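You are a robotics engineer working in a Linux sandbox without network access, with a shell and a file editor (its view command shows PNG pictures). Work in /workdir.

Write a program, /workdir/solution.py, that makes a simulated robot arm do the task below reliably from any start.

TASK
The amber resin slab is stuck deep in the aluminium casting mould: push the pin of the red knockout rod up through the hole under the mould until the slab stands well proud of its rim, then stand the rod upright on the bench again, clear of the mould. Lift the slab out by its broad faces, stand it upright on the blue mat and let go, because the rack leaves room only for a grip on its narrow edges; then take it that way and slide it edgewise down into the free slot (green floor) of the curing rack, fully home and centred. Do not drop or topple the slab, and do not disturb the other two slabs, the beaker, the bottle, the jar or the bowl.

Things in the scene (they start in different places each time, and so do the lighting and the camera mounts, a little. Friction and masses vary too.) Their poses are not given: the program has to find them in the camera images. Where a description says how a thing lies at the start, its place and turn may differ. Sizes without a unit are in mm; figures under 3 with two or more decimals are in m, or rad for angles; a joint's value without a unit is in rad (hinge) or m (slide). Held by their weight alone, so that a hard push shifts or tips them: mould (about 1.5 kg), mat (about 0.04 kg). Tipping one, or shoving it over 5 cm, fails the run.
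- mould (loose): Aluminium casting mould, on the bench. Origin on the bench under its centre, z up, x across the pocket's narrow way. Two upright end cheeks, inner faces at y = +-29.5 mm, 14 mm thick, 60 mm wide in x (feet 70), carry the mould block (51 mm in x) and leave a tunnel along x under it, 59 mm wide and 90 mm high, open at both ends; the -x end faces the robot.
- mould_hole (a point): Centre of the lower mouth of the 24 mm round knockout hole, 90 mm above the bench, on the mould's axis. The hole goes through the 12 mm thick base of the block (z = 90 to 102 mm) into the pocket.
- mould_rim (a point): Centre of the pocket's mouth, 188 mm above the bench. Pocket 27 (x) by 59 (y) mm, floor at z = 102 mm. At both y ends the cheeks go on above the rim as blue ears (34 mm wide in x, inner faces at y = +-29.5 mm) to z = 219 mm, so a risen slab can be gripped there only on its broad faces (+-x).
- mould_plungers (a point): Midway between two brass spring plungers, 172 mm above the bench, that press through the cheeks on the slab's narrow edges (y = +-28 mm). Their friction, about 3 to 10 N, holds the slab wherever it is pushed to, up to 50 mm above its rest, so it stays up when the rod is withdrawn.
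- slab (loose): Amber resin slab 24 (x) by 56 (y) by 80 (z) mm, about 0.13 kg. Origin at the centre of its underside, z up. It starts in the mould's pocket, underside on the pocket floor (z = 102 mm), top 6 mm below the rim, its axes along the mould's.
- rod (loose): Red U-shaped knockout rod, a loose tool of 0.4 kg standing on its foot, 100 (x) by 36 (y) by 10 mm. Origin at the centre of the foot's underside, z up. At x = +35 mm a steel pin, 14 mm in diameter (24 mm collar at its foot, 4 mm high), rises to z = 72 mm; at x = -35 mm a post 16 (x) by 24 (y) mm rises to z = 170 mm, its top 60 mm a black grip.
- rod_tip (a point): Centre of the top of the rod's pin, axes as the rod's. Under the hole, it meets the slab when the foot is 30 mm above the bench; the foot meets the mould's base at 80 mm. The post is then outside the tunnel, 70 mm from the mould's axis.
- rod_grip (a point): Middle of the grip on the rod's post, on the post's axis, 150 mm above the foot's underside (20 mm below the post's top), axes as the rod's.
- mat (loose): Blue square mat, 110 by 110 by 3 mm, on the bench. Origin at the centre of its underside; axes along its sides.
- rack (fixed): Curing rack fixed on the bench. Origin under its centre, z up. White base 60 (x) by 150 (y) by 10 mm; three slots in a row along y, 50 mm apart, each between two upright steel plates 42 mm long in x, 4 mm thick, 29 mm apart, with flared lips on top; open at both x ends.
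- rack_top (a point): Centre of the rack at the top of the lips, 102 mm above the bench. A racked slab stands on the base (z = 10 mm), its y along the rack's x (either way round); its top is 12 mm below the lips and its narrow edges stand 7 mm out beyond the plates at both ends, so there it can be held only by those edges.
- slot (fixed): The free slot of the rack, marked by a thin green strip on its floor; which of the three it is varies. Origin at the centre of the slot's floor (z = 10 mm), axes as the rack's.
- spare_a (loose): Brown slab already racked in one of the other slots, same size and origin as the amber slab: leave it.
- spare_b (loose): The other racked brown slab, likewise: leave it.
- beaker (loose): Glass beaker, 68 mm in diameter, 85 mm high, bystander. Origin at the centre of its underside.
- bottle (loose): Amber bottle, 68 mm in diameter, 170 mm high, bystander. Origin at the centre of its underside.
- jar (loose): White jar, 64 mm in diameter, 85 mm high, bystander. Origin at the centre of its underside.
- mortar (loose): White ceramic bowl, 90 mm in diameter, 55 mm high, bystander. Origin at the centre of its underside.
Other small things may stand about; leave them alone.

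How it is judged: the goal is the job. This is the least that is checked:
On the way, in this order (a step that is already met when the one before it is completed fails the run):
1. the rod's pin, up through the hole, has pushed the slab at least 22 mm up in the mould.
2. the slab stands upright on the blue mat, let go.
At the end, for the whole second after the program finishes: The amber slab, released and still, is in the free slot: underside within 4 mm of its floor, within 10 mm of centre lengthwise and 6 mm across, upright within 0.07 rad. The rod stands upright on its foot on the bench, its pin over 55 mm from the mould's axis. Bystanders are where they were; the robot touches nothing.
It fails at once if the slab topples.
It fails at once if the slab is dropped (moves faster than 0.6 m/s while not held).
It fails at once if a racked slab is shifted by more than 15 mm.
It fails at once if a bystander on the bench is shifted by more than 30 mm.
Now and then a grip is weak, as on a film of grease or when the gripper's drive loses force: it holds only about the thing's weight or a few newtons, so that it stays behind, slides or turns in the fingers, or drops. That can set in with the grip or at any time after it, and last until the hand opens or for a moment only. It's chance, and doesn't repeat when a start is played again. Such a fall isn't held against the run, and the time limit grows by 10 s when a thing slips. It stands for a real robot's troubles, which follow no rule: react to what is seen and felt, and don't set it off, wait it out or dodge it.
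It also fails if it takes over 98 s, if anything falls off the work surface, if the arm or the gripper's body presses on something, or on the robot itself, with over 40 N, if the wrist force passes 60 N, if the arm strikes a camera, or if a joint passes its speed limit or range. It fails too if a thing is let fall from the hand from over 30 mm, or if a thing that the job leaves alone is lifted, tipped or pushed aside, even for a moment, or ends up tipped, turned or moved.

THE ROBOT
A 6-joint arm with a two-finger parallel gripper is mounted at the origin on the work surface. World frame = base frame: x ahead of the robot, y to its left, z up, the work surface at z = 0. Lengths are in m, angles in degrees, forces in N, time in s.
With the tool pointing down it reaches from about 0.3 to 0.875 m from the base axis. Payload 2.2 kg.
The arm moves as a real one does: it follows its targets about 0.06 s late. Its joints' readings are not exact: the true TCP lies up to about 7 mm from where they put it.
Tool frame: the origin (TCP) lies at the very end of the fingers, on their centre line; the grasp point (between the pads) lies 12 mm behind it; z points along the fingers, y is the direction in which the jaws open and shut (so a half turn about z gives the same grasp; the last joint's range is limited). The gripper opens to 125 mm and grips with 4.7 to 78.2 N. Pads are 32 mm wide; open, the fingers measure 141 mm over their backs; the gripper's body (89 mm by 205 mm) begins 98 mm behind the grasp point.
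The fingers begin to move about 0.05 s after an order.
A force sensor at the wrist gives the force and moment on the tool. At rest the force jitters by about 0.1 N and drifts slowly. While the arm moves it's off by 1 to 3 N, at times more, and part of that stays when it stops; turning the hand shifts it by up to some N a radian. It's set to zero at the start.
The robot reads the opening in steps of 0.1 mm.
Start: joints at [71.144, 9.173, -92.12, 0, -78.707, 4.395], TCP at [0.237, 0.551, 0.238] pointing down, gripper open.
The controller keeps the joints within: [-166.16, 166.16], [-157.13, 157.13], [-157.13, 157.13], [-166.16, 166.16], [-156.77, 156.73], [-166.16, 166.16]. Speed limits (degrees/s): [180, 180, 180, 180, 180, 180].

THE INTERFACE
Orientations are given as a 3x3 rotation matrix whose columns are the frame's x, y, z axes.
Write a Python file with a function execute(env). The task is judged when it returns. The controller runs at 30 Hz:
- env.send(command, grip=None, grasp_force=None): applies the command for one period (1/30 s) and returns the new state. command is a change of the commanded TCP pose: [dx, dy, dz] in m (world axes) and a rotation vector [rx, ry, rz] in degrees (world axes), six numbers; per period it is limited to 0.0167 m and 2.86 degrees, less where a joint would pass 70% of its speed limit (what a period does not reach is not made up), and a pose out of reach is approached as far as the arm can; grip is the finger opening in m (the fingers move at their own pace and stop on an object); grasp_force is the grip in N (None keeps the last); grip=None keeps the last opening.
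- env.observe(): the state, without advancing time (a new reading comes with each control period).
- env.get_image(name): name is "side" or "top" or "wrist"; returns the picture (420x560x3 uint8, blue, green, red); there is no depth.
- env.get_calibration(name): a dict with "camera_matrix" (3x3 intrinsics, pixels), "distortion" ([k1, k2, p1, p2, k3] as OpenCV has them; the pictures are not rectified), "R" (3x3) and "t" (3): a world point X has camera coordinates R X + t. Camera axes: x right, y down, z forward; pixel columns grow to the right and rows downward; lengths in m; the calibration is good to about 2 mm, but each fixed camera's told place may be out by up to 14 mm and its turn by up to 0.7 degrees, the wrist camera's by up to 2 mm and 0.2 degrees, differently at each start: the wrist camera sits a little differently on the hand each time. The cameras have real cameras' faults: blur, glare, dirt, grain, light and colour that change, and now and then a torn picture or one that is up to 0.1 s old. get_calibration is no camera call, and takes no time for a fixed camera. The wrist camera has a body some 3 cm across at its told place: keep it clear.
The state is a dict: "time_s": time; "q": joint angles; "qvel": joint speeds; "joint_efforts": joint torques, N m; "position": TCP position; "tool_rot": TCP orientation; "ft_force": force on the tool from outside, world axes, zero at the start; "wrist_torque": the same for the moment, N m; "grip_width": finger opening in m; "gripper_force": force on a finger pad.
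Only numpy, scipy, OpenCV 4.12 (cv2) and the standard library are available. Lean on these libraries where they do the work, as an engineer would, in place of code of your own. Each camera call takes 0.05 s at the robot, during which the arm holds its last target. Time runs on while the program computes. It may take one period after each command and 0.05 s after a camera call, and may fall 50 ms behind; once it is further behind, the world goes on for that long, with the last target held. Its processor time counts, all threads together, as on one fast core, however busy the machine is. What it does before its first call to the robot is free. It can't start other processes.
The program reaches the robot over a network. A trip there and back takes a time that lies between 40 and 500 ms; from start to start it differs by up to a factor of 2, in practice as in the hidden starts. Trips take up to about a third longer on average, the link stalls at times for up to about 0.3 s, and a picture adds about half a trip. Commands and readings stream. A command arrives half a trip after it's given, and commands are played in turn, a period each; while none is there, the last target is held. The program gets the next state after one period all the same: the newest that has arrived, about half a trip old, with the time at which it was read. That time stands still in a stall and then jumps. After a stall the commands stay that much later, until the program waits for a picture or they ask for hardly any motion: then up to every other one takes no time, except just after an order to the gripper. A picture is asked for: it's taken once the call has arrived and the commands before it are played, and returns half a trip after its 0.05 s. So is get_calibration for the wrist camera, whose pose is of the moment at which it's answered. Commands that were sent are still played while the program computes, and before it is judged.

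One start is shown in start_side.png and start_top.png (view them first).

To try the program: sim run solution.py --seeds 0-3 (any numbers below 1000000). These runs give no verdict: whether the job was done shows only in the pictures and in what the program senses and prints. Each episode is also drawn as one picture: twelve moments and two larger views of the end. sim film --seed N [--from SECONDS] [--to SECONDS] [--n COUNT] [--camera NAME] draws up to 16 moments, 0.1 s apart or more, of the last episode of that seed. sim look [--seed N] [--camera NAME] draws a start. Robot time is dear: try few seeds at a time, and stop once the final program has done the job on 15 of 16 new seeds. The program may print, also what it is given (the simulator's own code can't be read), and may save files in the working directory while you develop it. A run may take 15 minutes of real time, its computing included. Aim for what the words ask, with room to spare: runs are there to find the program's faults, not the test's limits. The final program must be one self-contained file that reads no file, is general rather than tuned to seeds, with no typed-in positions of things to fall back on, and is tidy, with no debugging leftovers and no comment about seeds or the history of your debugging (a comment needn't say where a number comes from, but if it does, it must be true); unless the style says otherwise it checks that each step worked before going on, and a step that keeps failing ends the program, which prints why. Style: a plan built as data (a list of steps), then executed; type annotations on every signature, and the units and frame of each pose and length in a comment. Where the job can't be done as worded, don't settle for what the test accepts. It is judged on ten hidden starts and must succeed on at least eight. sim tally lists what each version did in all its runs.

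View /workdir/start_side.png

View /workdir/start_top.png

```bash
cd /workdir; ls -la; sim --help; sim run --help; sim look --help; sim film --help; nproc; python3 -V
```

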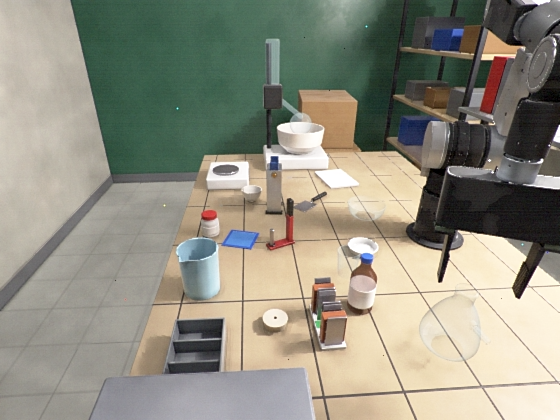

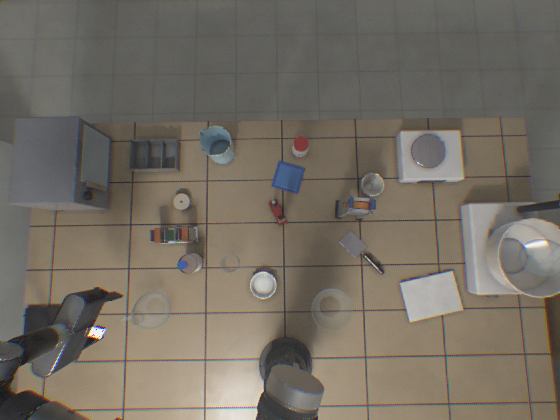

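```text
total 668
drwxr-xr-x  3 agent agent   4096 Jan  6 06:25 .
drwxr-xr-x 23 root  root    4096 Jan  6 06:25 ..
drwxr-xr-x  2 agent agent   4096 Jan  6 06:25 pics
-rw-r--r--  1 agent agent 340981 Jan  1  1970 start_side.png
-rw-r--r--  1 agent agent 323708 Jan  1  1970 start_top.png
usage: sim [-h] {run,look,film,tally} ...

positional arguments:
  {run,look,film,tally}

options:
  -h, --help            show this help message and exit
usage: sim run [-h] [--seeds SEEDS] [--film] program

positional arguments:
  program

options:
  -h, --help     show this help message and exit
  --seeds SEEDS
  --film
usage: sim look [-h] [--seed SEED] [--camera CAMERA]

options:
  -h, --help       show this help message and exit
  --seed SEED
  --camera CAMERA
usage: sim film [-h] [--seed SEED] [--from START] [--to STOP] [--n N]
                [--camera CAMERA]

options:
  -h, --help       show this help message and exit
  --seed SEED
  --from START
  --to STOP
  --n N
  --camera CAMERA
4
Python 3.13.15
```

```bash
cd /workdir; for s in 0 1 2 3 4 5; do sim look --seed $s --camera top; done; sim look --seed 0 --camera wrist; sim look --seed 0; ls pics; sim tally; python3 -c "import scipy, numpy, cv2; print(scipy.__version__, numpy.__version__, cv2.__version__)"; pip list 2>/dev/null
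```

```text
picture: /workdir/pics/look_1.png
picture: /workdir/pics/look_2.png
picture: /workdir/pics/look_3.png
picture: /workdir/pics/look_4.png
picture: /workdir/pics/look_5.png
picture: /workdir/pics/look_6.png
picture: /workdir/pics/look_7.png
picture: /workdir/pics/look_8.png
look_1.png
look_2.png
look_3.png
look_4.png
look_5.png
look_6.png
look_7.png
look_8.png
no runs yet
1.16.1 2.3.5 4.12.0
```

```bash
cd /workdir; python3 -c "
import cv2,numpy as np
im=[cv2.imread(f'pics/look_{i}.png') for i in range(1,9)]
print([i.shape for i in im])
cv2.imwrite('m.png',np.vstack([np.hstack(im[0:3]),np.hstack(im[3:6])]))
"
```

View /workdir/m.png

View /workdir/pics/look_7.png

View /workdir/pics/look_8.png

```text
[(420, 560, 3), (420, 560, 3), (420, 560, 3), (420, 560, 3), (420, 560, 3), (420, 560, 3), (420, 560, 3), (420, 560, 3)]
```

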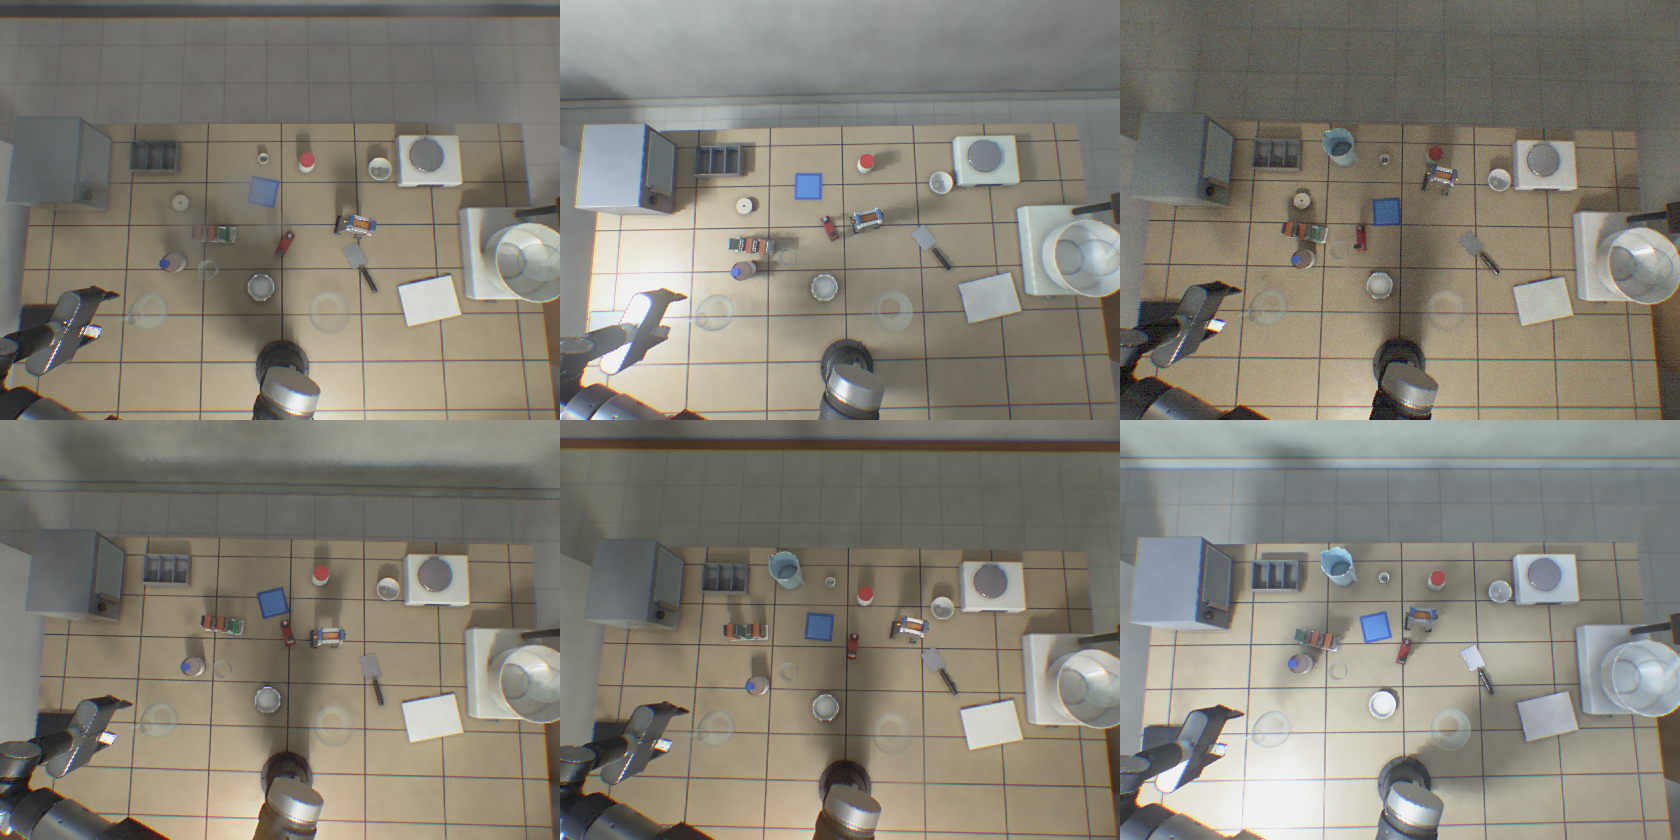

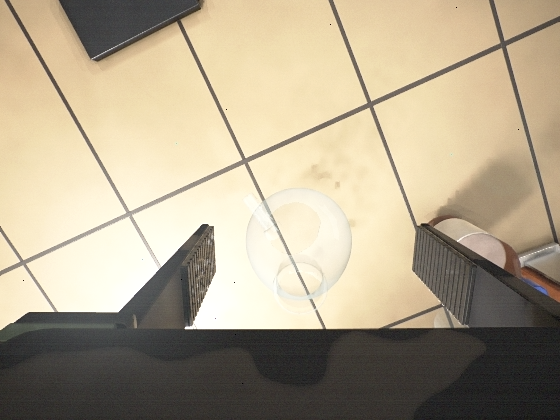

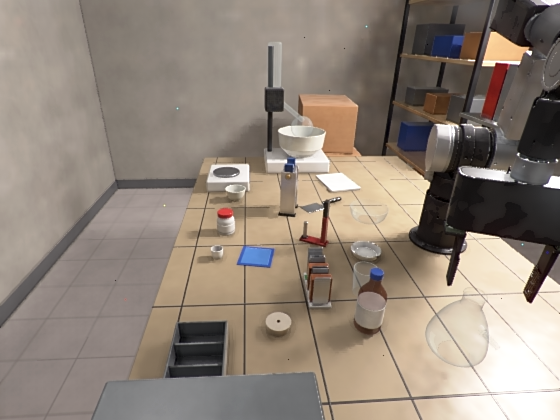

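```bash
cd /workdir; mkdir -p d; cat > p0.py <<'E'
import numpy as np, pickle, cv2, time
def execute(env):
    np.set_printoptions(precision=4,suppress=True)
    s=env.observe(); print(s)
    for n in ('top','side','wrist'):
        c=env.get_calibration(n); print(n,c, env.observe()['time_s'])
        R=np.array(c['R']);t=np.array(c['t']);print('pos',-R.T@t)
        im=env.get_image(n); print(env.observe()['time_s'])
    T=np.array(s['tool_rot']);print('cam in tool',T.T@(-R.T@t-s['position']),T.T@R.T)
    for i in range(30):
        s=env.send([0,0,0.005 if i<10 else 0,0,0,0],grip=0.06)
        print(i,s['time_s'],s['position'],s['grip_width'],s['ft_force'])
E
sim run p0.py --seeds 0
```

```text
seed 0: ran (2.93 s)
  peaks (forces smoothed over 0.04 s; joint_speed as a share of its limit): {'wrist_N': 4.28, 'joint_speed': 0.11}
  printed:
    {'time_s': 0.0, 'q': array([ 71.1484,   9.5253, -92.6913,   0.1369, -78.713 ,   4.3943]), 'qvel': array([-0.0007,  0.3459, -0.7234,  0.085 , -0.1509,  0.0044]), 'joint_efforts': array([  0.0051, -39.5424,  30.0182,  -1.8282,  -0.0873,   0.0024]), 'position': array([0.2341, 0.5462, 0.2294]), 'tool_rot': array([[ 0.3951,  0.9186, -0.0075],
           [ 0.9185, -0.3951, -0.0146],
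           [-0.0164, -0.0011, -0.9999]]), 'ft_force': array([0., 0., 0.]), 'wrist_torque': array([-0.0001, -0.0011,  0.0007]), 'gripper_force': 0.0, 'grip_width': 0.12500799999999998}
    top {'camera_matrix': array([[320.8888,   0.    , 280.62  ],
           [  0.    , 320.9413, 202.71  ],
           [  0.    ,   0.    ,   1.    ]]), 'distortion': array([-0.0328,  0.0366, -0.0002,  0.    , -0.0126]), 'R': array([[-0.013 , -0.9999,  0.0012],
           [-0.9902,  0.0127, -0.1393],
           [ 0.1393, -0.003 , -0.9902]]), 't': array([0.0116, 0.6188, 1.1882])} 0.0
    pos [0.4473 0.0073 1.2628]
    0.1333
    side {'camera_matrix': array([[344.4525,   0.    , 272.1237],
           [  0.    , 343.56  , 211.4688],
           [  0.    ,   0.    ,   1.    ]]), 'distortion': array([-0.0514,  0.0538, -0.0002,  0.0007, -0.0175]), 'R': array([[-0.9975,  0.0668,  0.024 ],
           [ 0.0092,  0.4569, -0.8894],
           [-0.0704, -0.887 , -0.4564]]), 't': array([0.6001, 0.0987, 1.2483])} 0.1333
    pos [0.6856 1.022  0.6432]
    0.2917
    wrist {'camera_matrix': array([[344.4087,   0.    , 280.5238],
           [  0.    , 343.49  , 205.86  ],
           [  0.    ,   0.    ,   1.    ]]), 'distortion': array([-0.0514,  0.0533, -0.0005,  0.0001, -0.0171]), 'R': array([[ 0.919 , -0.3942, -0.0005],
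           [-0.3819, -0.8909,  0.2458],
           [-0.0974, -0.2257, -0.9693]]), 't': array([0.0208, 0.5441, 0.5863])} 0.375
    pos [0.2457 0.6253 0.4346]
    0.55
    cam in tool [ 0.0739 -0.0207 -0.2064] [[ 0.001  -0.9732 -0.2299]
     [ 1.      0.0009  0.0008]
     [-0.0006 -0.2299  0.9732]]
    0 0.5833 [0.2341 0.5461 0.2292] 0.12500799999999998 [-0.2096 -0.1272 -0.4418]
    1 0.6167 [0.234  0.546  0.2291] 0.12500799999999998 [-0.084  -0.2772 -0.565 ]
    2 0.65 [0.234  0.5459 0.229 ] 0.12500799999999998 [-0.0669 -0.2576 -0.5834]
    3 0.675 [0.234  0.5458 0.2291] 0.12500799999999998 [ 0.3254  0.9124 -1.5963]
    4 0.7167 [0.2332 0.5443 0.2309] 0.12053599999999999 [-0.8963 -0.8907 -4.5617]
    5 0.75 [0.2331 0.5436 0.2352] 0.11388 [-1.4395 -2.1356 -4.493 ]
    6 0.775 [0.2335 0.5444 0.2403] 0.10795199999999999 [-1.302  -1.3796 -2.7714]
    7 0.8083 [0.2345 0.5466 0.2485] 0.09952799999999999 [-0.7896 -0.3815 -1.0303]
    8 0.85 [0.2357 0.5493 0.2589] 0.08839999999999999 [ 0.2108 -0.2526  1.1756]
    9 0.875 [0.2362 0.5505 0.2644] 0.08163999999999999 [-0.0157  0.2377  1.2694]
    10 0.9167 [0.2367 0.5513 0.2719] 0.07051199999999999 [0.257  0.1608 0.3253]
    11 0.95 [0.2366 0.5511 0.2768] 0.065208 [-0.1896 -0.4798 -0.5686]
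    12 0.975 [0.2364 0.5508 0.2803] 0.06312799999999999 [-0.7088 -0.4719 -1.0075]
    13 1.0083 [0.2364 0.5507 0.2851] 0.061568 [-0.4164 -1.001  -0.2276]
    14 1.05 [0.2372 0.5522 0.2901] 0.060632 [0.1994 0.219  2.7968]
    15 1.0833 [0.2376 0.5532 0.2919] 0.06032 [0.5725 1.0497 3.2977]
    16 1.1167 [0.2374 0.5528 0.2913] 0.060112 [-0.1385  0.6681  1.5006]
    17 1.1417 [0.237  0.552  0.2899] 0.060112 [-0.2957 -0.2608 -0.7216]
    18 1.1833 [0.2368 0.5512 0.2883] 0.060008 [ 0.0181 -0.2854 -2.1861]
    19 1.2167 [0.2368 0.551  0.2883] 0.060008 [ 0.3011 -0.4234 -1.4256]
    20 1.25 [0.2369 0.5513 0.2889] 0.060008 [-0.0286 -0.2672 -0.1938]
    21 1.2833 [0.2369 0.5517 0.2893] 0.060008 [-0.1255  0.3167  0.6675]
    22 1.3083 [0.2369 0.5516 0.2892] 0.060008 [-0.3032  0.3237  0.4762]
    23 1.3417 [0.2368 0.5513 0.2888] 0.060008 [-0.1121 -0.2571 -0.6182]
    24 1.3833 [0.2368 0.5511 0.2883] 0.060008 [ 0.0941 -0.1155 -1.0956]
    25 1.4167 [0.2368 0.5512 0.2885] 0.060008 [-0.1177 -0.135  -0.8838]
    26 1.45 [0.2368 0.5514 0.2888] 0.060008 [-0.1214 -0.1553 -0.1194]
    27 1.475 [0.2369 0.5515 0.289 ] 0.060008 [-0.0424  0.0674  0.1175]
    28 1.5083 [0.2369 0.5515 0.289 ] 0.060008 [ 0.2212  0.0776 -0.0158]
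    29 1.55 [0.2368 0.5513 0.2886] 0.060008 [ 0.0369 -0.1322 -0.5625]
seed 0 drawn, picture: /workdir/pics/film_1_0.png
1 run
```

```bash
cd /workdir; cat > p1.py <<'E'
import numpy as np, pickle, cv2, time, os
from scipy.spatial.transform import Rotation as Ro
def down(yaw):
    c,s=np.cos(np.radians(yaw)),np.sin(np.radians(yaw))
    return np.array([[c,s,0],[s,-c,0],[0,0,-1.]])
class A:
    def __init__(s,env):
        s.env=env; s.st=env.observe(); s.p=np.array([0.237,0.551,0.238]); s.R=down(71.144-4.395); s.log=[]; s.shots=[]
    def step(s,p,R,**k):
        d=np.r_[p-s.p,Ro.from_matrix(R@s.R.T).as_rotvec(degrees=True)]
        s.st=s.env.send(d,**k); s.p=p; s.R=R; s.log.append((p,R,s.st))
    def move(s,p,R,v=0.3,w=60):
        p0,R0=s.p,s.R; p=np.array(p,float); rv=Ro.from_matrix(R@R0.T).as_rotvec()
        T=max(0.4,1.875*np.linalg.norm(p-p0)/v,1.875*np.degrees(np.linalg.norm(rv))/w,(5.8*np.linalg.norm(p-p0)/1.0)**.5); n=int(T*30)+1
        for i in range(1,n+1):
            u=i/n; u=u**3*(10-15*u+6*u*u); s.step(p0+(p-p0)*u,Ro.from_rotvec(rv*u).as_matrix()@R0)
    def wait(s,t,**k):
        for i in range(int(t*30)): s.step(s.p,s.R,**k)
    def shot(s,n,tag):
        im=s.env.get_image(n); c=s.env.get_calibration(n); s.shots.append(dict(name=n,tag=tag,im=im,cal=c,st=s.env.observe(),p=s.p,R=s.R))
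def execute(env):
    a=A(env)
    a.shot('top','top');a.shot('side','side')
    a.move([0.237,0.551,0.36],a.R)
    a.move([0.52,0.0,0.40],down(0),v=0.45); a.wait(0.5); a.shot('wrist','survey')
    for y in (0.22,0,-0.2):
        a.move([0.50,y,0.25],down(0)); a.wait(0.5); a.shot('wrist',f'y{y}')
    a.wait(0.8,grip=0.0); a.shot('wrist','closed')
    a.move([0.50,-0.2,0.25],down(90)); a.wait(0.5); a.shot('wrist','rot')
    k=len(os.listdir('d'))
    pickle.dump((a.shots,a.log),open(f'd/p1_{int(a.shots[0]["cal"]["t"][0]*1e6)}.pkl','wb'))
    print(int(a.shots[0]["cal"]["t"][0]*1e6))
E
sim run p1.py --seeds 0-2; ls d
```

```text
seed 0: ran (17.15 s)
  peaks (forces smoothed over 0.04 s; joint_speed as a share of its limit): {'wrist_N': 5.06, 'joint_speed': 0.33}
  printed:
    11580
seed 1: ran (16.74 s)
  peaks (forces smoothed over 0.04 s; joint_speed as a share of its limit): {'wrist_N': 2.7, 'joint_speed': 0.33}
  printed:
    40705
seed 2: ran (17.41 s)
  peaks (forces smoothed over 0.04 s; joint_speed as a share of its limit): {'wrist_N': 2.69, 'joint_speed': 0.33}
  printed:
    -3940
seed 0 drawn, picture: /workdir/pics/film_4_0.png
seed 1 drawn, picture: /workdir/pics/film_4_1.png
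seed 2 drawn, picture: /workdir/pics/film_4_2.png
3 run
p1_-3940.pkl
p1_11580.pkl
p1_40705.pkl
```

```bash
cd /workdir; cat > v.py <<'E'
import pickle,cv2,numpy as np,sys
np.set_printoptions(precision=4,suppress=True,linewidth=160)
from scipy.spatial.transform import Rotation as Ro
for k,f in enumerate(['11580','40705','-3940']):
    sh,log=pickle.load(open(f'd/p1_{f}.pkl','rb'))
    w=[s for s in sh if s['name']=='wrist']
    cv2.imwrite(f'm{k}.png',np.vstack([np.hstack([s['im'] for s in w[:3]]),np.hstack([s['im'] for s in w[3:]])]))
    for s in w:
        R=s['cal']['R'];t=s['cal']['t'];T=s['st']['tool_rot']
        print(s['tag'],round(s['st']['time_s'],2),(s['st']['position']-s['p'])*1e3,Ro.from_matrix(T@s['R'].T).as_rotvec(degrees=True),T.T@(-R.T@t-s['st']['position'])*1e3,Ro.from_matrix(T.T@R.T).as_rotvec(degrees=True),s['st']['ft_force'],s['st']['q'].round(0))
E
python3 v.py
```

View /workdir/m0.png

View /workdir/m1.png

View /workdir/m2.png

```text
survey 4.53 [-0.2314  0.367   0.4886] [-0.0045  0.0084  0.009 ] [  73.936   -20.8002 -206.5128] [-10.4575 -10.3984  89.4992] [ 0.7028 -0.5502 -0.4097] [  5.  -3. -88.  -0. -95.   5.]
y0.22 6.97 [-0.0651  0.0825  0.5427] [ 0.0084 -0.0134 -0.0313] [  73.9373  -20.7923 -206.5141] [-10.4571 -10.3988  89.5007] [ 0.7294 -0.718  -0.2657] [ 29.   1. -99.   0. -79.  29.]
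y0 9.13 [-0.4268  0.096   0.194 ] [-0.0072  0.029  -0.0104] [  73.9365  -20.7928 -206.5135] [-10.4572 -10.3987  89.5006] [ 0.7322 -0.6966 -0.2553] [   5.   -5. -106.   -0.  -80.    5.]
y-0.2 11.18 [-0.2915  0.2987  0.2577] [0.0096 0.0288 0.0025] [  73.9371  -20.7928 -206.5144] [-10.4572 -10.3986  89.5005] [ 0.5943 -0.7162 -0.3683] [ -17.    0. -100.    0.  -79.  -17.]
closed 12.22 [-0.1596  0.2174  0.4165] [-0.0044 -0.0059  0.0014] [  73.9368  -20.7922 -206.5134] [-10.4573 -10.3988  89.5008] [ 0.6414 -0.5784 -0.4177] [ -17.    0. -100.   -0.  -79.  -17.]
rot 15.81 [0.0012 0.1738 0.6055] [-0.009  -0.0237 -0.0001] [  73.9363  -20.7926 -206.5146] [-10.4574 -10.3987  89.5008] [-0.3398 -0.1228 -0.2956] [ -17.    0. -100.   -0.  -79. -107.]
survey 4.42 [-0.2322  0.3902  0.4913] [-0.0056  0.0081  0.014 ] [  73.933   -20.8062 -206.5154] [-10.4577 -10.3978  89.4955] [-0.6101 -0.1016 -0.4111] [  5.  -3. -88.  -0. -95.   5.]
y0.22 6.82 [-0.0713  0.0872  0.5258] [ 0.0085 -0.0119 -0.0314] [  73.9353  -20.7914 -206.5101] [-10.4575 -10.3992  89.5004] [-0.6443 -0.1946 -0.3853] [ 29.   1. -99.   0. -79.  29.]
y0 8.92 [-0.4262  0.1016  0.1957] [-0.0071  0.0285 -0.0098] [  73.9361  -20.7893 -206.5155] [-10.4573 -10.3985  89.5006] [-0.7246 -0.029  -0.3073] [   5.   -5. -106.   -0.  -80.    5.]
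y-0.2 10.88 [-0.3137  0.3825  0.1902] [ 0.0244  0.0291 -0.0027] [  73.936   -20.7894 -206.5128] [-10.4574 -10.3989  89.5006] [-0.349  -0.1178 -0.2543] [ -17.    0. -100.    0.  -79.  -17.]
closed 11.88 [0.0345 0.3318 0.5694] [-0.0109 -0.0204  0.0204] [  73.9356  -20.7879 -206.516 ] [-10.4573 -10.3986  89.5007] [-0.5622 -0.1199 -0.4862] [ -17.    0. -100.   -0.  -79.  -17.]
rot 15.42 [0.0222 0.3389 0.5637] [-0.0098 -0.0185  0.0195] [  73.9361  -20.79   -206.5135] [-10.4572 -10.3988  89.5007] [ 0.3297  0.1038 -0.3681] [ -17.    0. -100.   -0.  -79. -107.]
survey 4.59 [-0.2324  0.3528  0.4858] [-0.0043  0.0088  0.007 ] [  73.9377  -20.7868 -206.5145] [-10.4573 -10.3987  89.5006] [-0.2478 -0.2483 -0.2354] [  5.  -3. -88.  -0. -95.   5.]
y0.22 7.09 [-0.0578  0.0832  0.5533] [ 0.0084 -0.0147 -0.031 ] [  73.9362  -20.7868 -206.5086] [-10.4578 -10.3991  89.5007] [-0.2151 -0.514  -0.3147] [ 29.   1. -99.   0. -79.  29.]
y0 9.29 [-0.409   0.0336  0.2134] [-0.0123  0.0271 -0.0118] [  73.9382  -20.7812 -206.5163] [-10.4587 -10.3968  89.5004] [-0.0118 -0.4782 -0.344 ] [   5.   -5. -106.   -0.  -80.    5.]
y-0.2 11.35 [-0.3749  0.3085  0.2225] [ 0.0177  0.0322 -0.006 ] [  73.9446  -20.7916 -206.5093] [-10.4566 -10.399   89.5002] [-0.2237 -0.3983 -0.3378] [ -17.    0. -100.    0.  -79.  -17.]
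closed 12.44 [0.0476 0.2887 0.6038] [-0.0157 -0.021   0.0203] [  73.9366  -20.7849 -206.5127] [-10.4574 -10.3989  89.5007] [-0.0281 -0.4317 -0.3738] [ -17.    0. -100.   -0.  -79.  -17.]
rot 16.07 [0.0342 0.2982 0.5954] [-0.0144 -0.0189  0.0197] [  73.9372  -20.7859 -206.515 ] [-10.4572 -10.3987  89.5008] [ 0.0024 -0.0363 -0.2674] [ -17.    0. -100.   -0.  -79. -107.]
```

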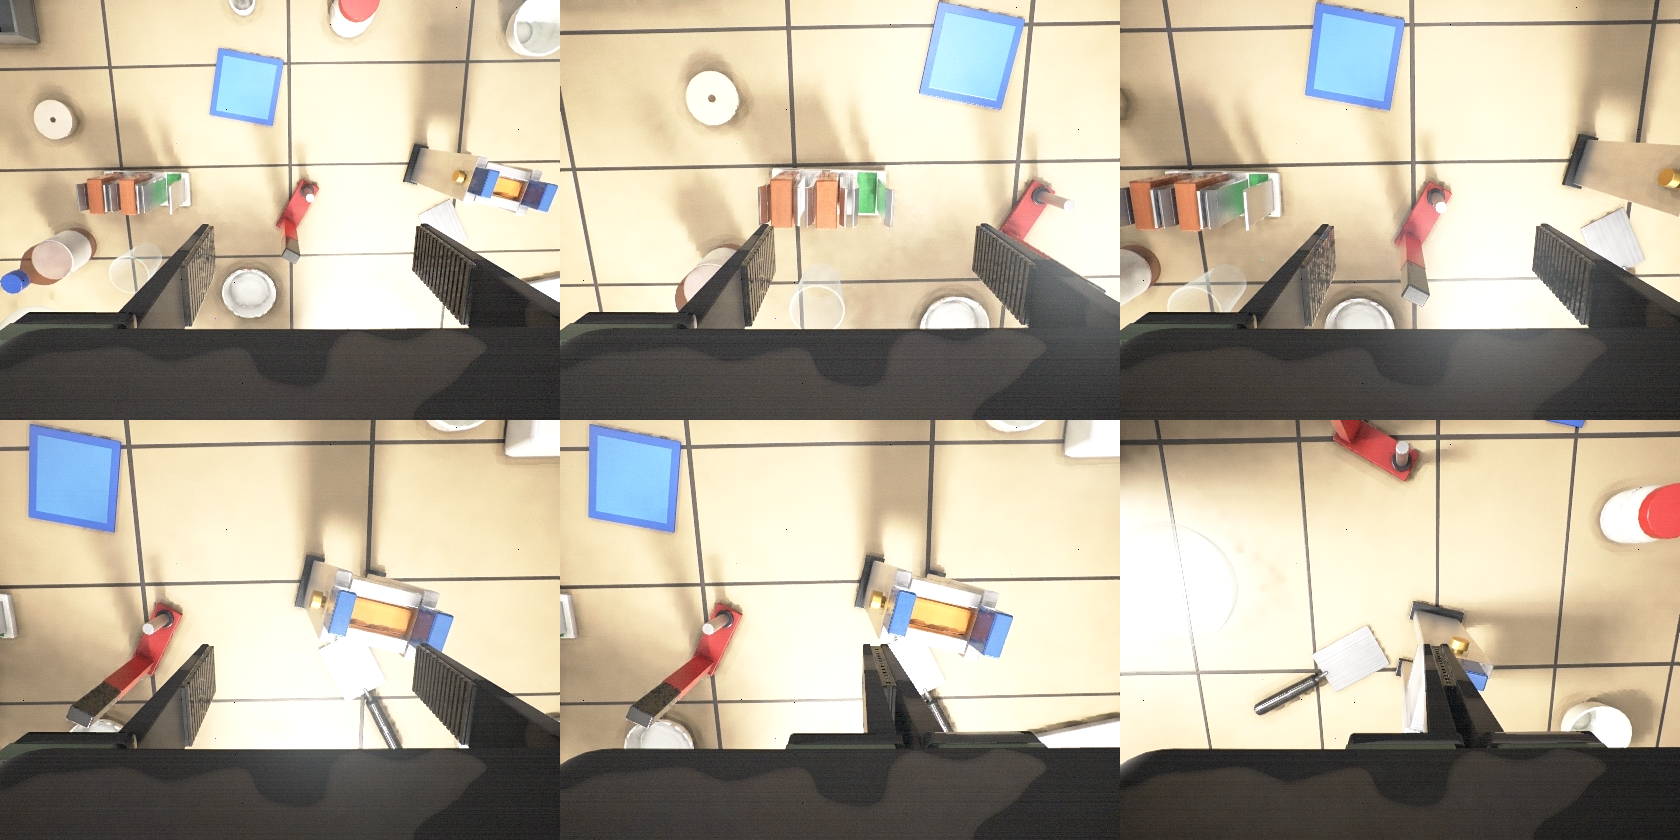

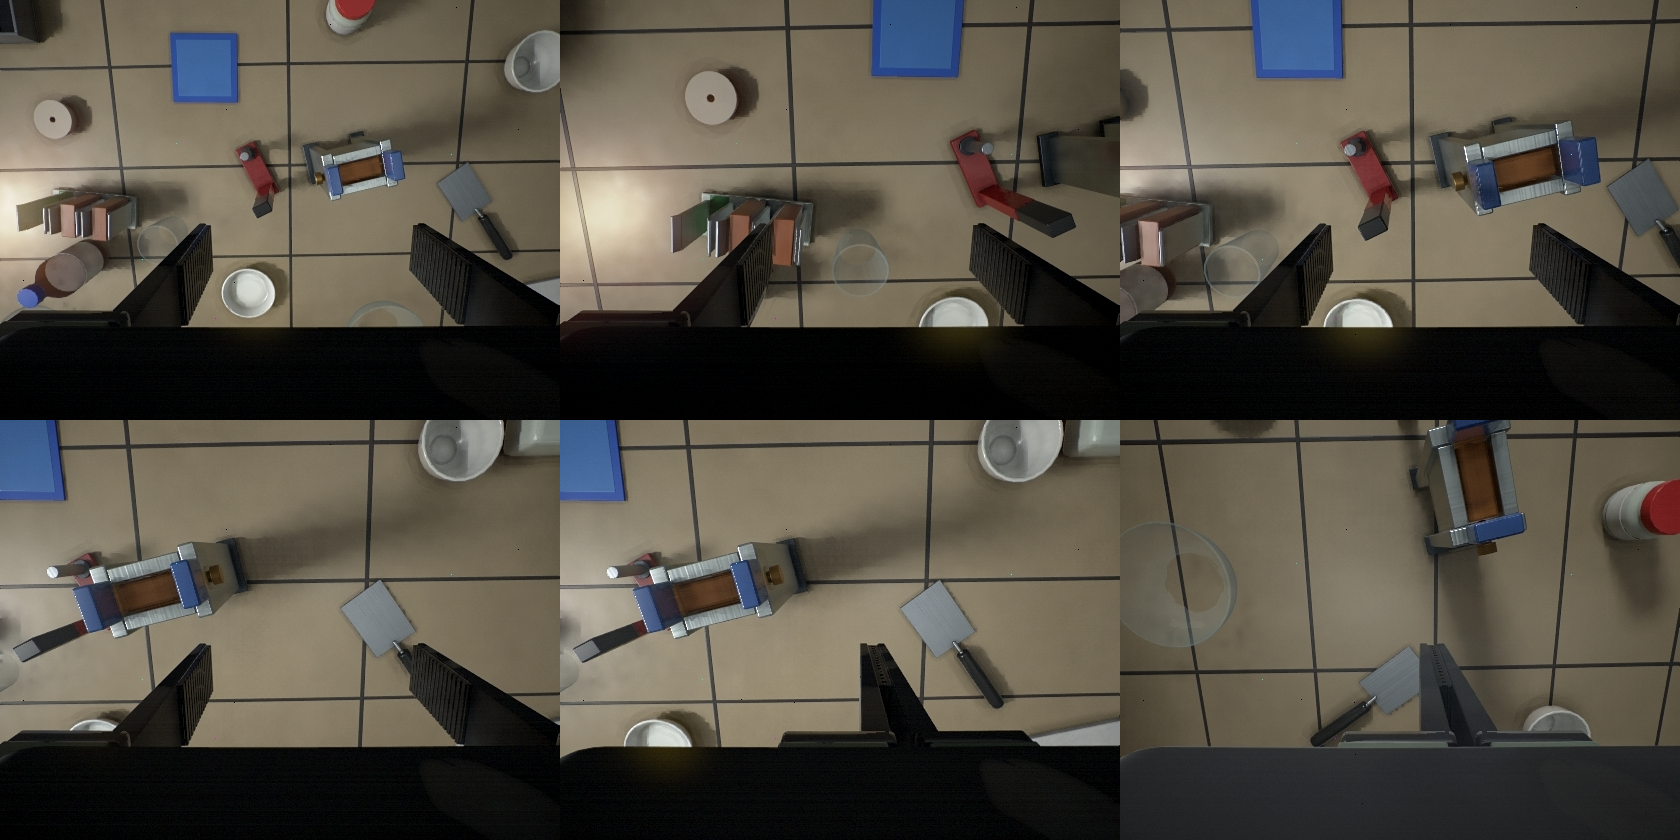

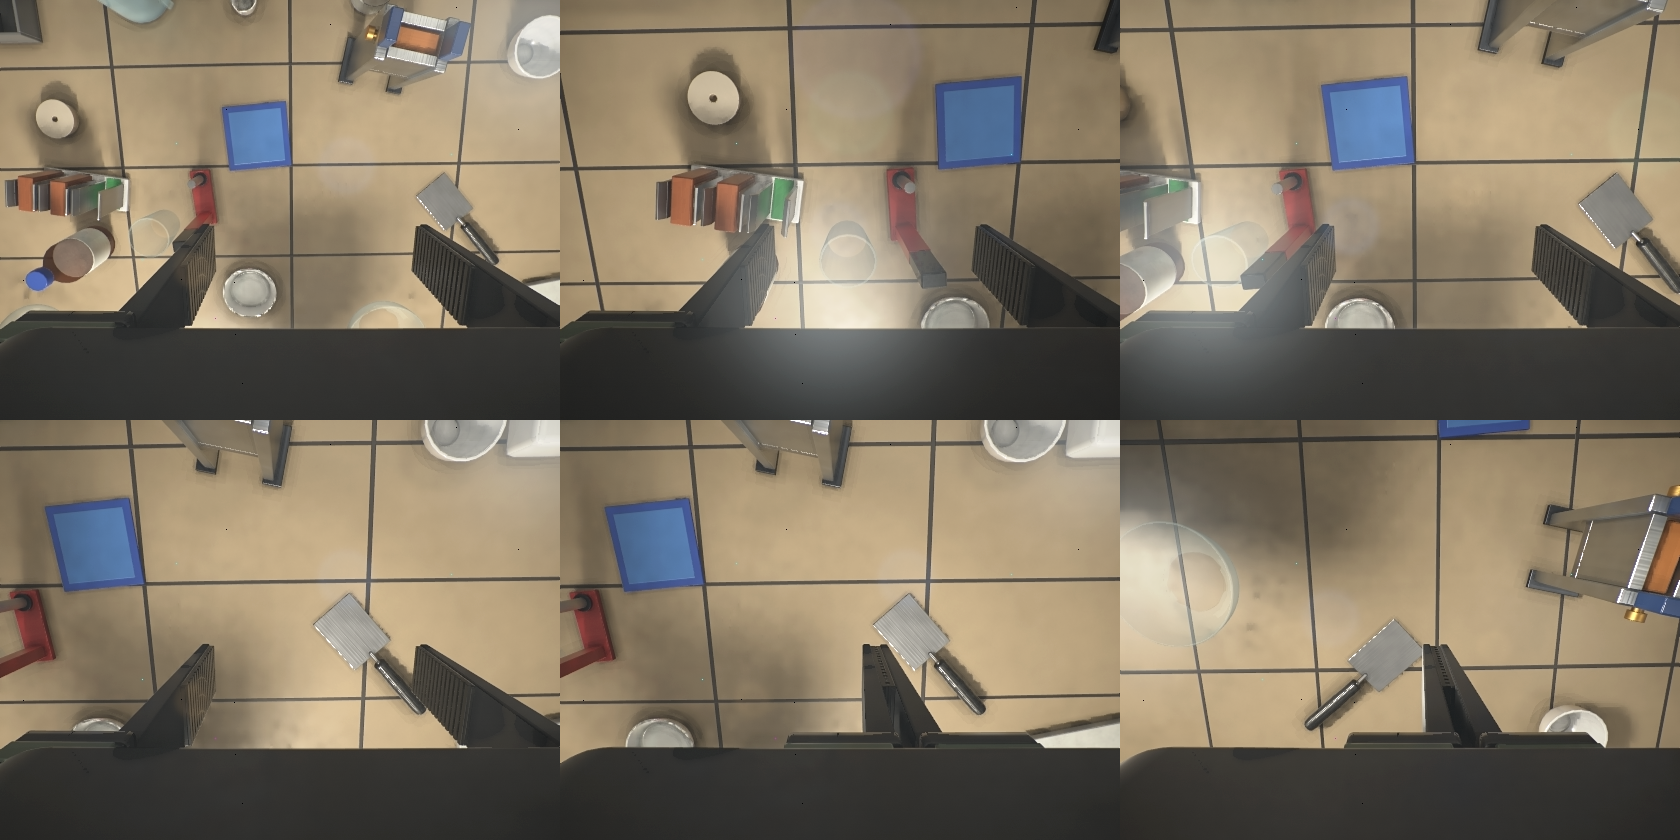

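```bash
cd /workdir; mkdir -p lk; for s in $(seq 6 29); do f=$(sim look --seed $s --camera top | awk '{print $2}'); mv $f lk/top$s.png; done; python3 -c "
import cv2,numpy as np
im=[cv2.putText(cv2.resize(cv2.imread(f'lk/top{i}.png')[125:335,135:415],None,fx=1.6,fy=1.6,interpolation=cv2.INTER_CUBIC),str(i),(5,20),0,.7,(0,0,255),2) for i in range(6,30)]
for k in range(2): cv2.imwrite(f'm{k}.png',np.vstack([np.hstack(im[12*k+4*r:12*k+4*r+4]) for r in range(3)]))
"
```

View /workdir/m0.png

View /workdir/m1.png

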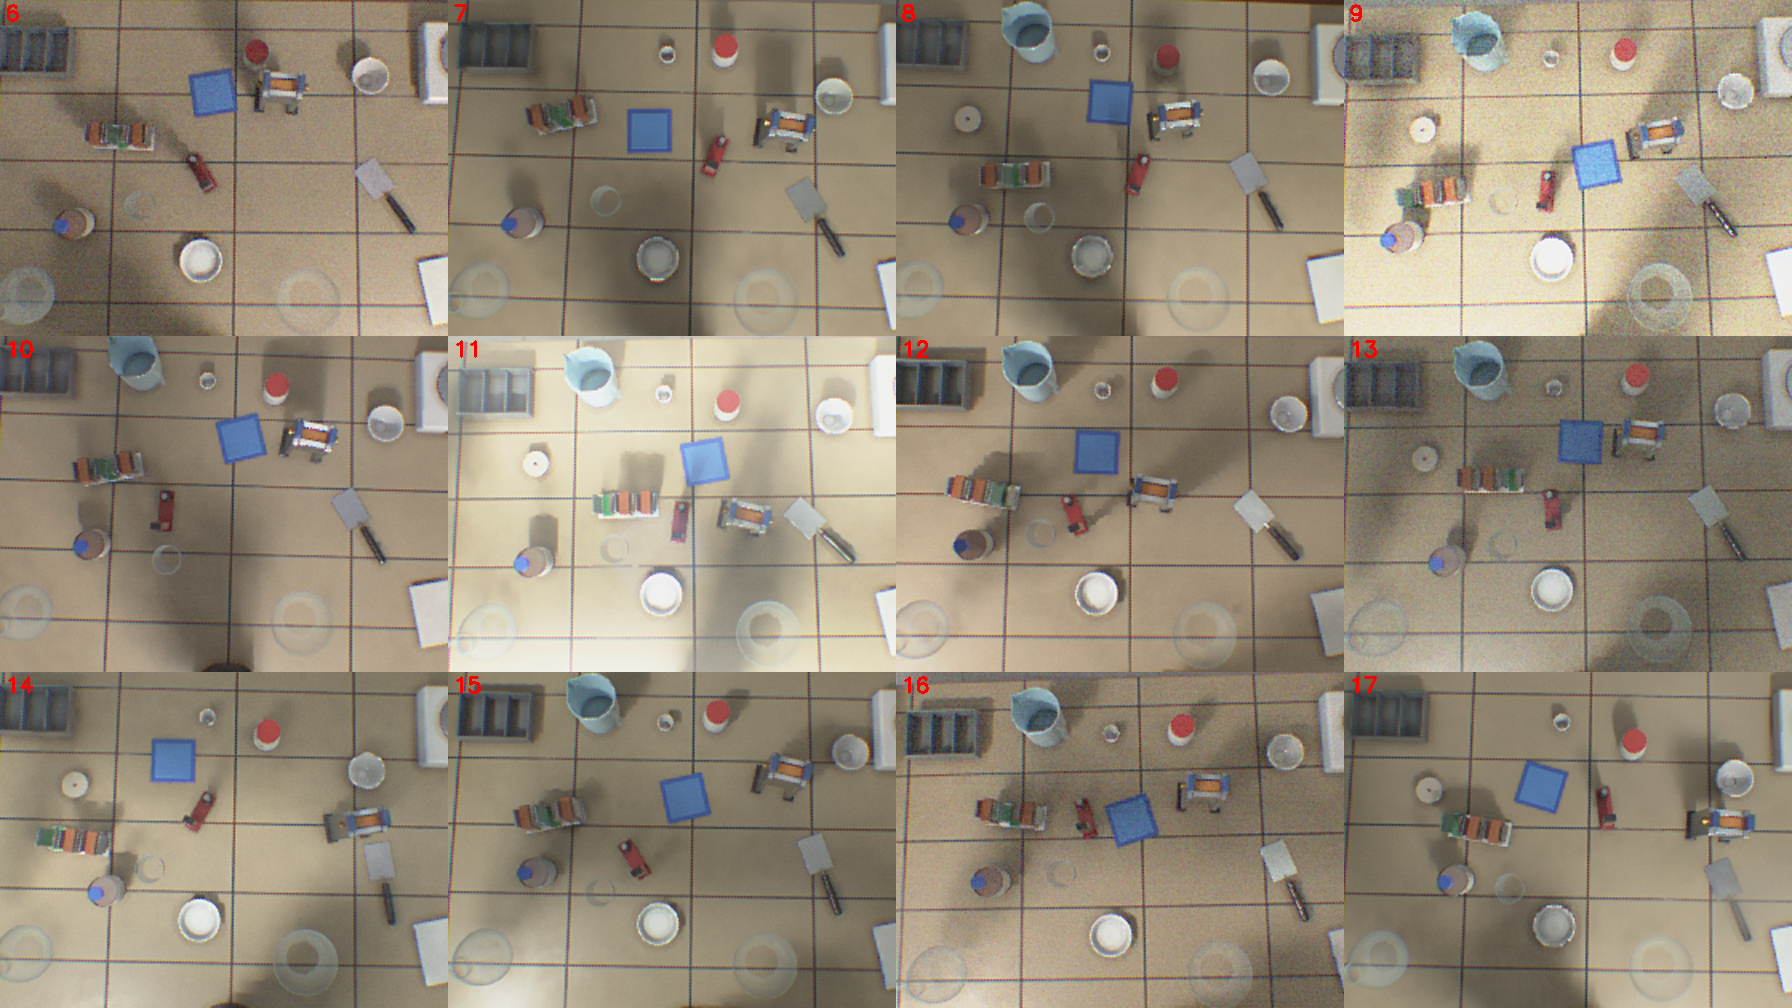

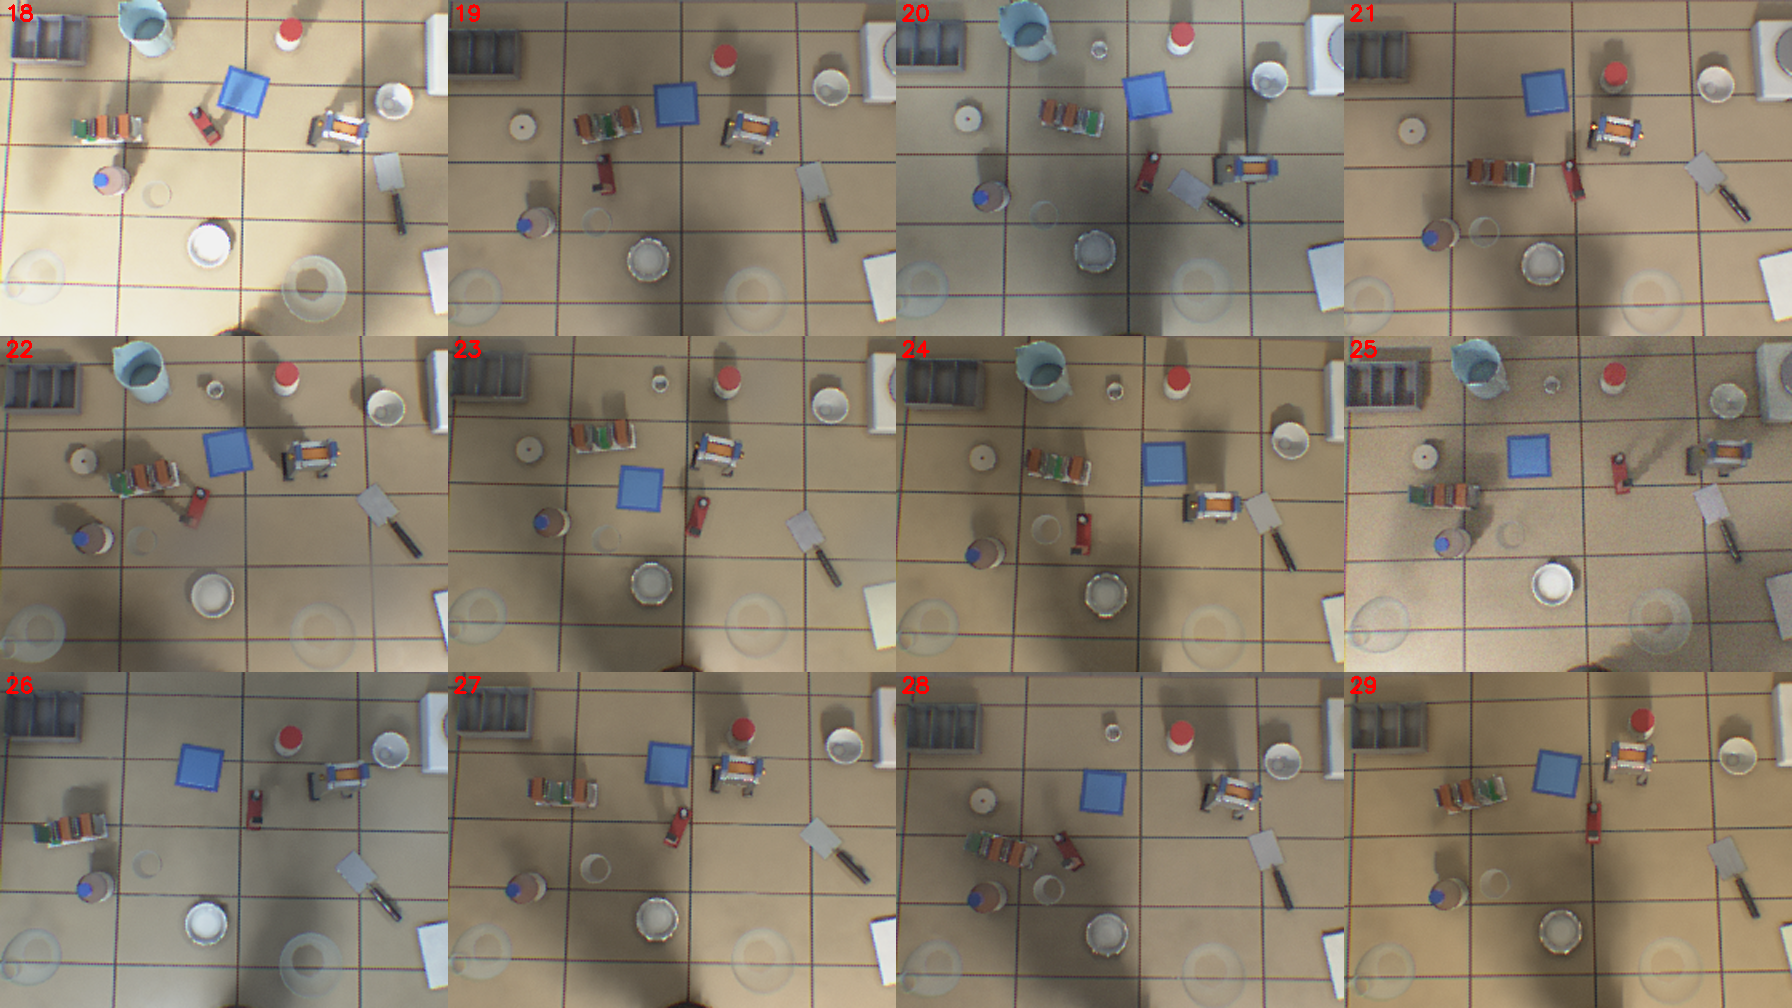

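```bash
cd /workdir; cat > c0.py <<'E'
import numpy as np, cv2, time
class View:
    def __init__(s,im,cal):
        s.K=np.array(cal['camera_matrix']); s.R=np.array(cal['R']); s.t=np.array(cal['t'])
        s.im=cv2.undistort(im,s.K,np.array(cal['distortion']))
        f=cv2.GaussianBlur(s.im.astype(np.float32),(0,0),0.8); b,g,r=cv2.split(f)
        ramp=lambda v,lo,hi:np.clip((v-lo)/(hi-lo),0,1)
        s.c={'blue':ramp((b-r)/(b+r+20),0.03,0.2),
             'red':ramp((r-g-1.5*np.abs(g-b))/(r+g+20),0.05,0.2),
             'orange':np.minimum(ramp((r-g)/(r+g+20),0.09,0.15),ramp((g-b)/(r-b+10),0.1,0.22)),
             'green':ramp((g-np.maximum(r,b))/(g+r+20),0.02,0.1),
             'dark':ramp(-np.maximum(np.maximum(r,g),b)/np.median(g[:320]),-0.8,-0.5)}
        s.valid=np.ones(b.shape,np.float32); s.valid[322:]=0
    def ortho(s,img,z):
        G=np.array([[0,CELL,X0],[CELL,0,Y0],[0,0,1.]])[[1,0,2]][[1,0,2]]
        G=np.array([[CELL,0,X0],[0,CELL,Y0],[0,0,1.]])
        H=s.K@np.c_[s.R[:,0],s.R[:,1],s.R[:,2]*z+s.t]@G
        return cv2.warpPerspective(img,H,(NX,NY),flags=cv2.INTER_LINEAR|cv2.WARP_INVERSE_MAP)
CELL=0.003;X0=0.25;Y0=-0.5;NX=210;NY=350
def plane(views,col,z):
    return sum(v.ortho(v.c[col]*v.valid,z) for v in views)/np.maximum(sum(v.ortho(v.valid,z) for v in views),1)
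T={'mat':([('blue',3,[(0,0,110,110)],12,1)],range(-45,45,5)),
 'mould':([('blue',212,[(0,36.5,34,14),(0,-36.5,34,14)],10,1),('orange',182,[(0,0,24,50)],8,.6)],range(-60,61,5)),
 'rod':([('red',10,[(0,0,100,36)],10,1),('dark',165,[(-35,0,16,24)],10,.4)],range(-180,180,8)),
 'rack':([('orange',88,[(0,0,56,24)],8,1)],range(-60,61,5))}
def kern(rects,m,yaw):
    n=30; g=np.arange(-n,n+1)*CELL*1e3; X,Y=np.meshgrid(g,g); c,s=np.cos(np.radians(yaw)),np.sin(np.radians(yaw))
    u,v=c*X+s*Y,-s*X+c*Y
    d=np.min([np.maximum(abs(u-x)-w/2,abs(v-y)-h/2) for x,y,w,h in rects],0)
    a=(d<0)*1.;b=((d>2)&(d<m+2))*1.
    return (a/a.sum()-b/b.sum()).astype(np.float32)
def find(views,parts,yaws):
    P=[plane(views,p[0],p[1]/1e3) for p in parts]; best=(-9,)
    for yaw in yaws:
        sc=sum(p[4]*cv2.filter2D(I,-1,kern(p[2],p[3],yaw)) for p,I in zip(parts,P))/sum(p[4] for p in parts)
        _,mx,_,(i,j)=cv2.minMaxLoc(sc)
        if mx>best[0]: best=(mx,X0+i*CELL,Y0+j*CELL,yaw)
    return best
def coarse(views):
    o={k:find(views,*T[k]) for k in ('mat','mould','rod')}
    rs=[]
    for free in (-50,0,50):
        rs.append(find(views,[('orange',88,[(0,y,56,24) for y in (-50,0,50) if y!=free],8,1),('green',10,[(0,free,50,20)],10,.4)],range(-60,61,5))+(free,))
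    o['rack']=max(rs); o['racks']=rs
    return o
E
cat > t.py <<'E'
from c0 import *
import pickle
rows=[]
for k,f in enumerate(['11580','40705','-3940']):
    sh,log=pickle.load(open(f'd/p1_{f}.pkl','rb'))
    v=View(sh[2]['im'],sh[2]['cal']); t=time.process_time(); print(coarse([v]),time.process_time()-t)
    rows.append(np.hstack([v.im,(np.dstack([v.c['blue'],v.c['green'],v.c['red']])*255).astype(np.uint8),(np.dstack([v.c['dark'],v.c['orange'],v.c['orange']])*255).astype(np.uint8)])[:330])
cv2.imwrite('m.png',np.vstack(rows))
E
python3 t.py
```

View /workdir/m.png

```text
{'mat': (0.9307826161384583, 0.655, 0.07899999999999996, -10), 'mould': (0.5746962428092957, 0.52, -0.26, -15), 'rod': (0.6157909035682678, 0.451, -0.008000000000000007, -28), 'rack': (0.6664518713951111, 0.487, 0.259, 0, -50), 'racks': [(0.6664518713951111, 0.487, 0.259, 0, -50), (0.3419596552848816, 0.487, 0.20799999999999996, 0, 0), (0.6353872418403625, 0.487, 0.31000000000000005, 0, 50)]} 1.6261463740000002
{'mat': (0.9786059260368347, 0.685, 0.14800000000000002, 0), 'mould': (0.8935156464576721, 0.538, -0.07700000000000001, 15), 'rod': (0.8147658705711365, 0.517, 0.061000000000000054, 28), 'rack': (0.2637307643890381, 0.526, -0.10099999999999998, -60, 50), 'racks': [(0.2637307643890381, 0.526, -0.10099999999999998, -60, -50), (0.2627660930156708, 0.571, -0.07700000000000001, -60, 0), (0.2637307643890381, 0.526, -0.10099999999999998, -60, 50)]} 1.587229174
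{'mat': (0.9671375155448914, 0.5740000000000001, 0.061000000000000054, 5), 'mould': (0.6180593967437744, 0.6910000000000001, -0.134, -10), 'rod': (0.66631680727005, 0.469, 0.15700000000000003, 4), 'rack': (0.6729720234870911, 0.487, 0.37, -5, -50), 'racks': [(0.6729720234870911, 0.487, 0.37, -5, -50), (0.35715171694755554, 0.478, 0.31900000000000006, -10, 0), (0.5979939103126526, 0.493, 0.41800000000000004, -10, 50)]} 1.9538583899999997
```

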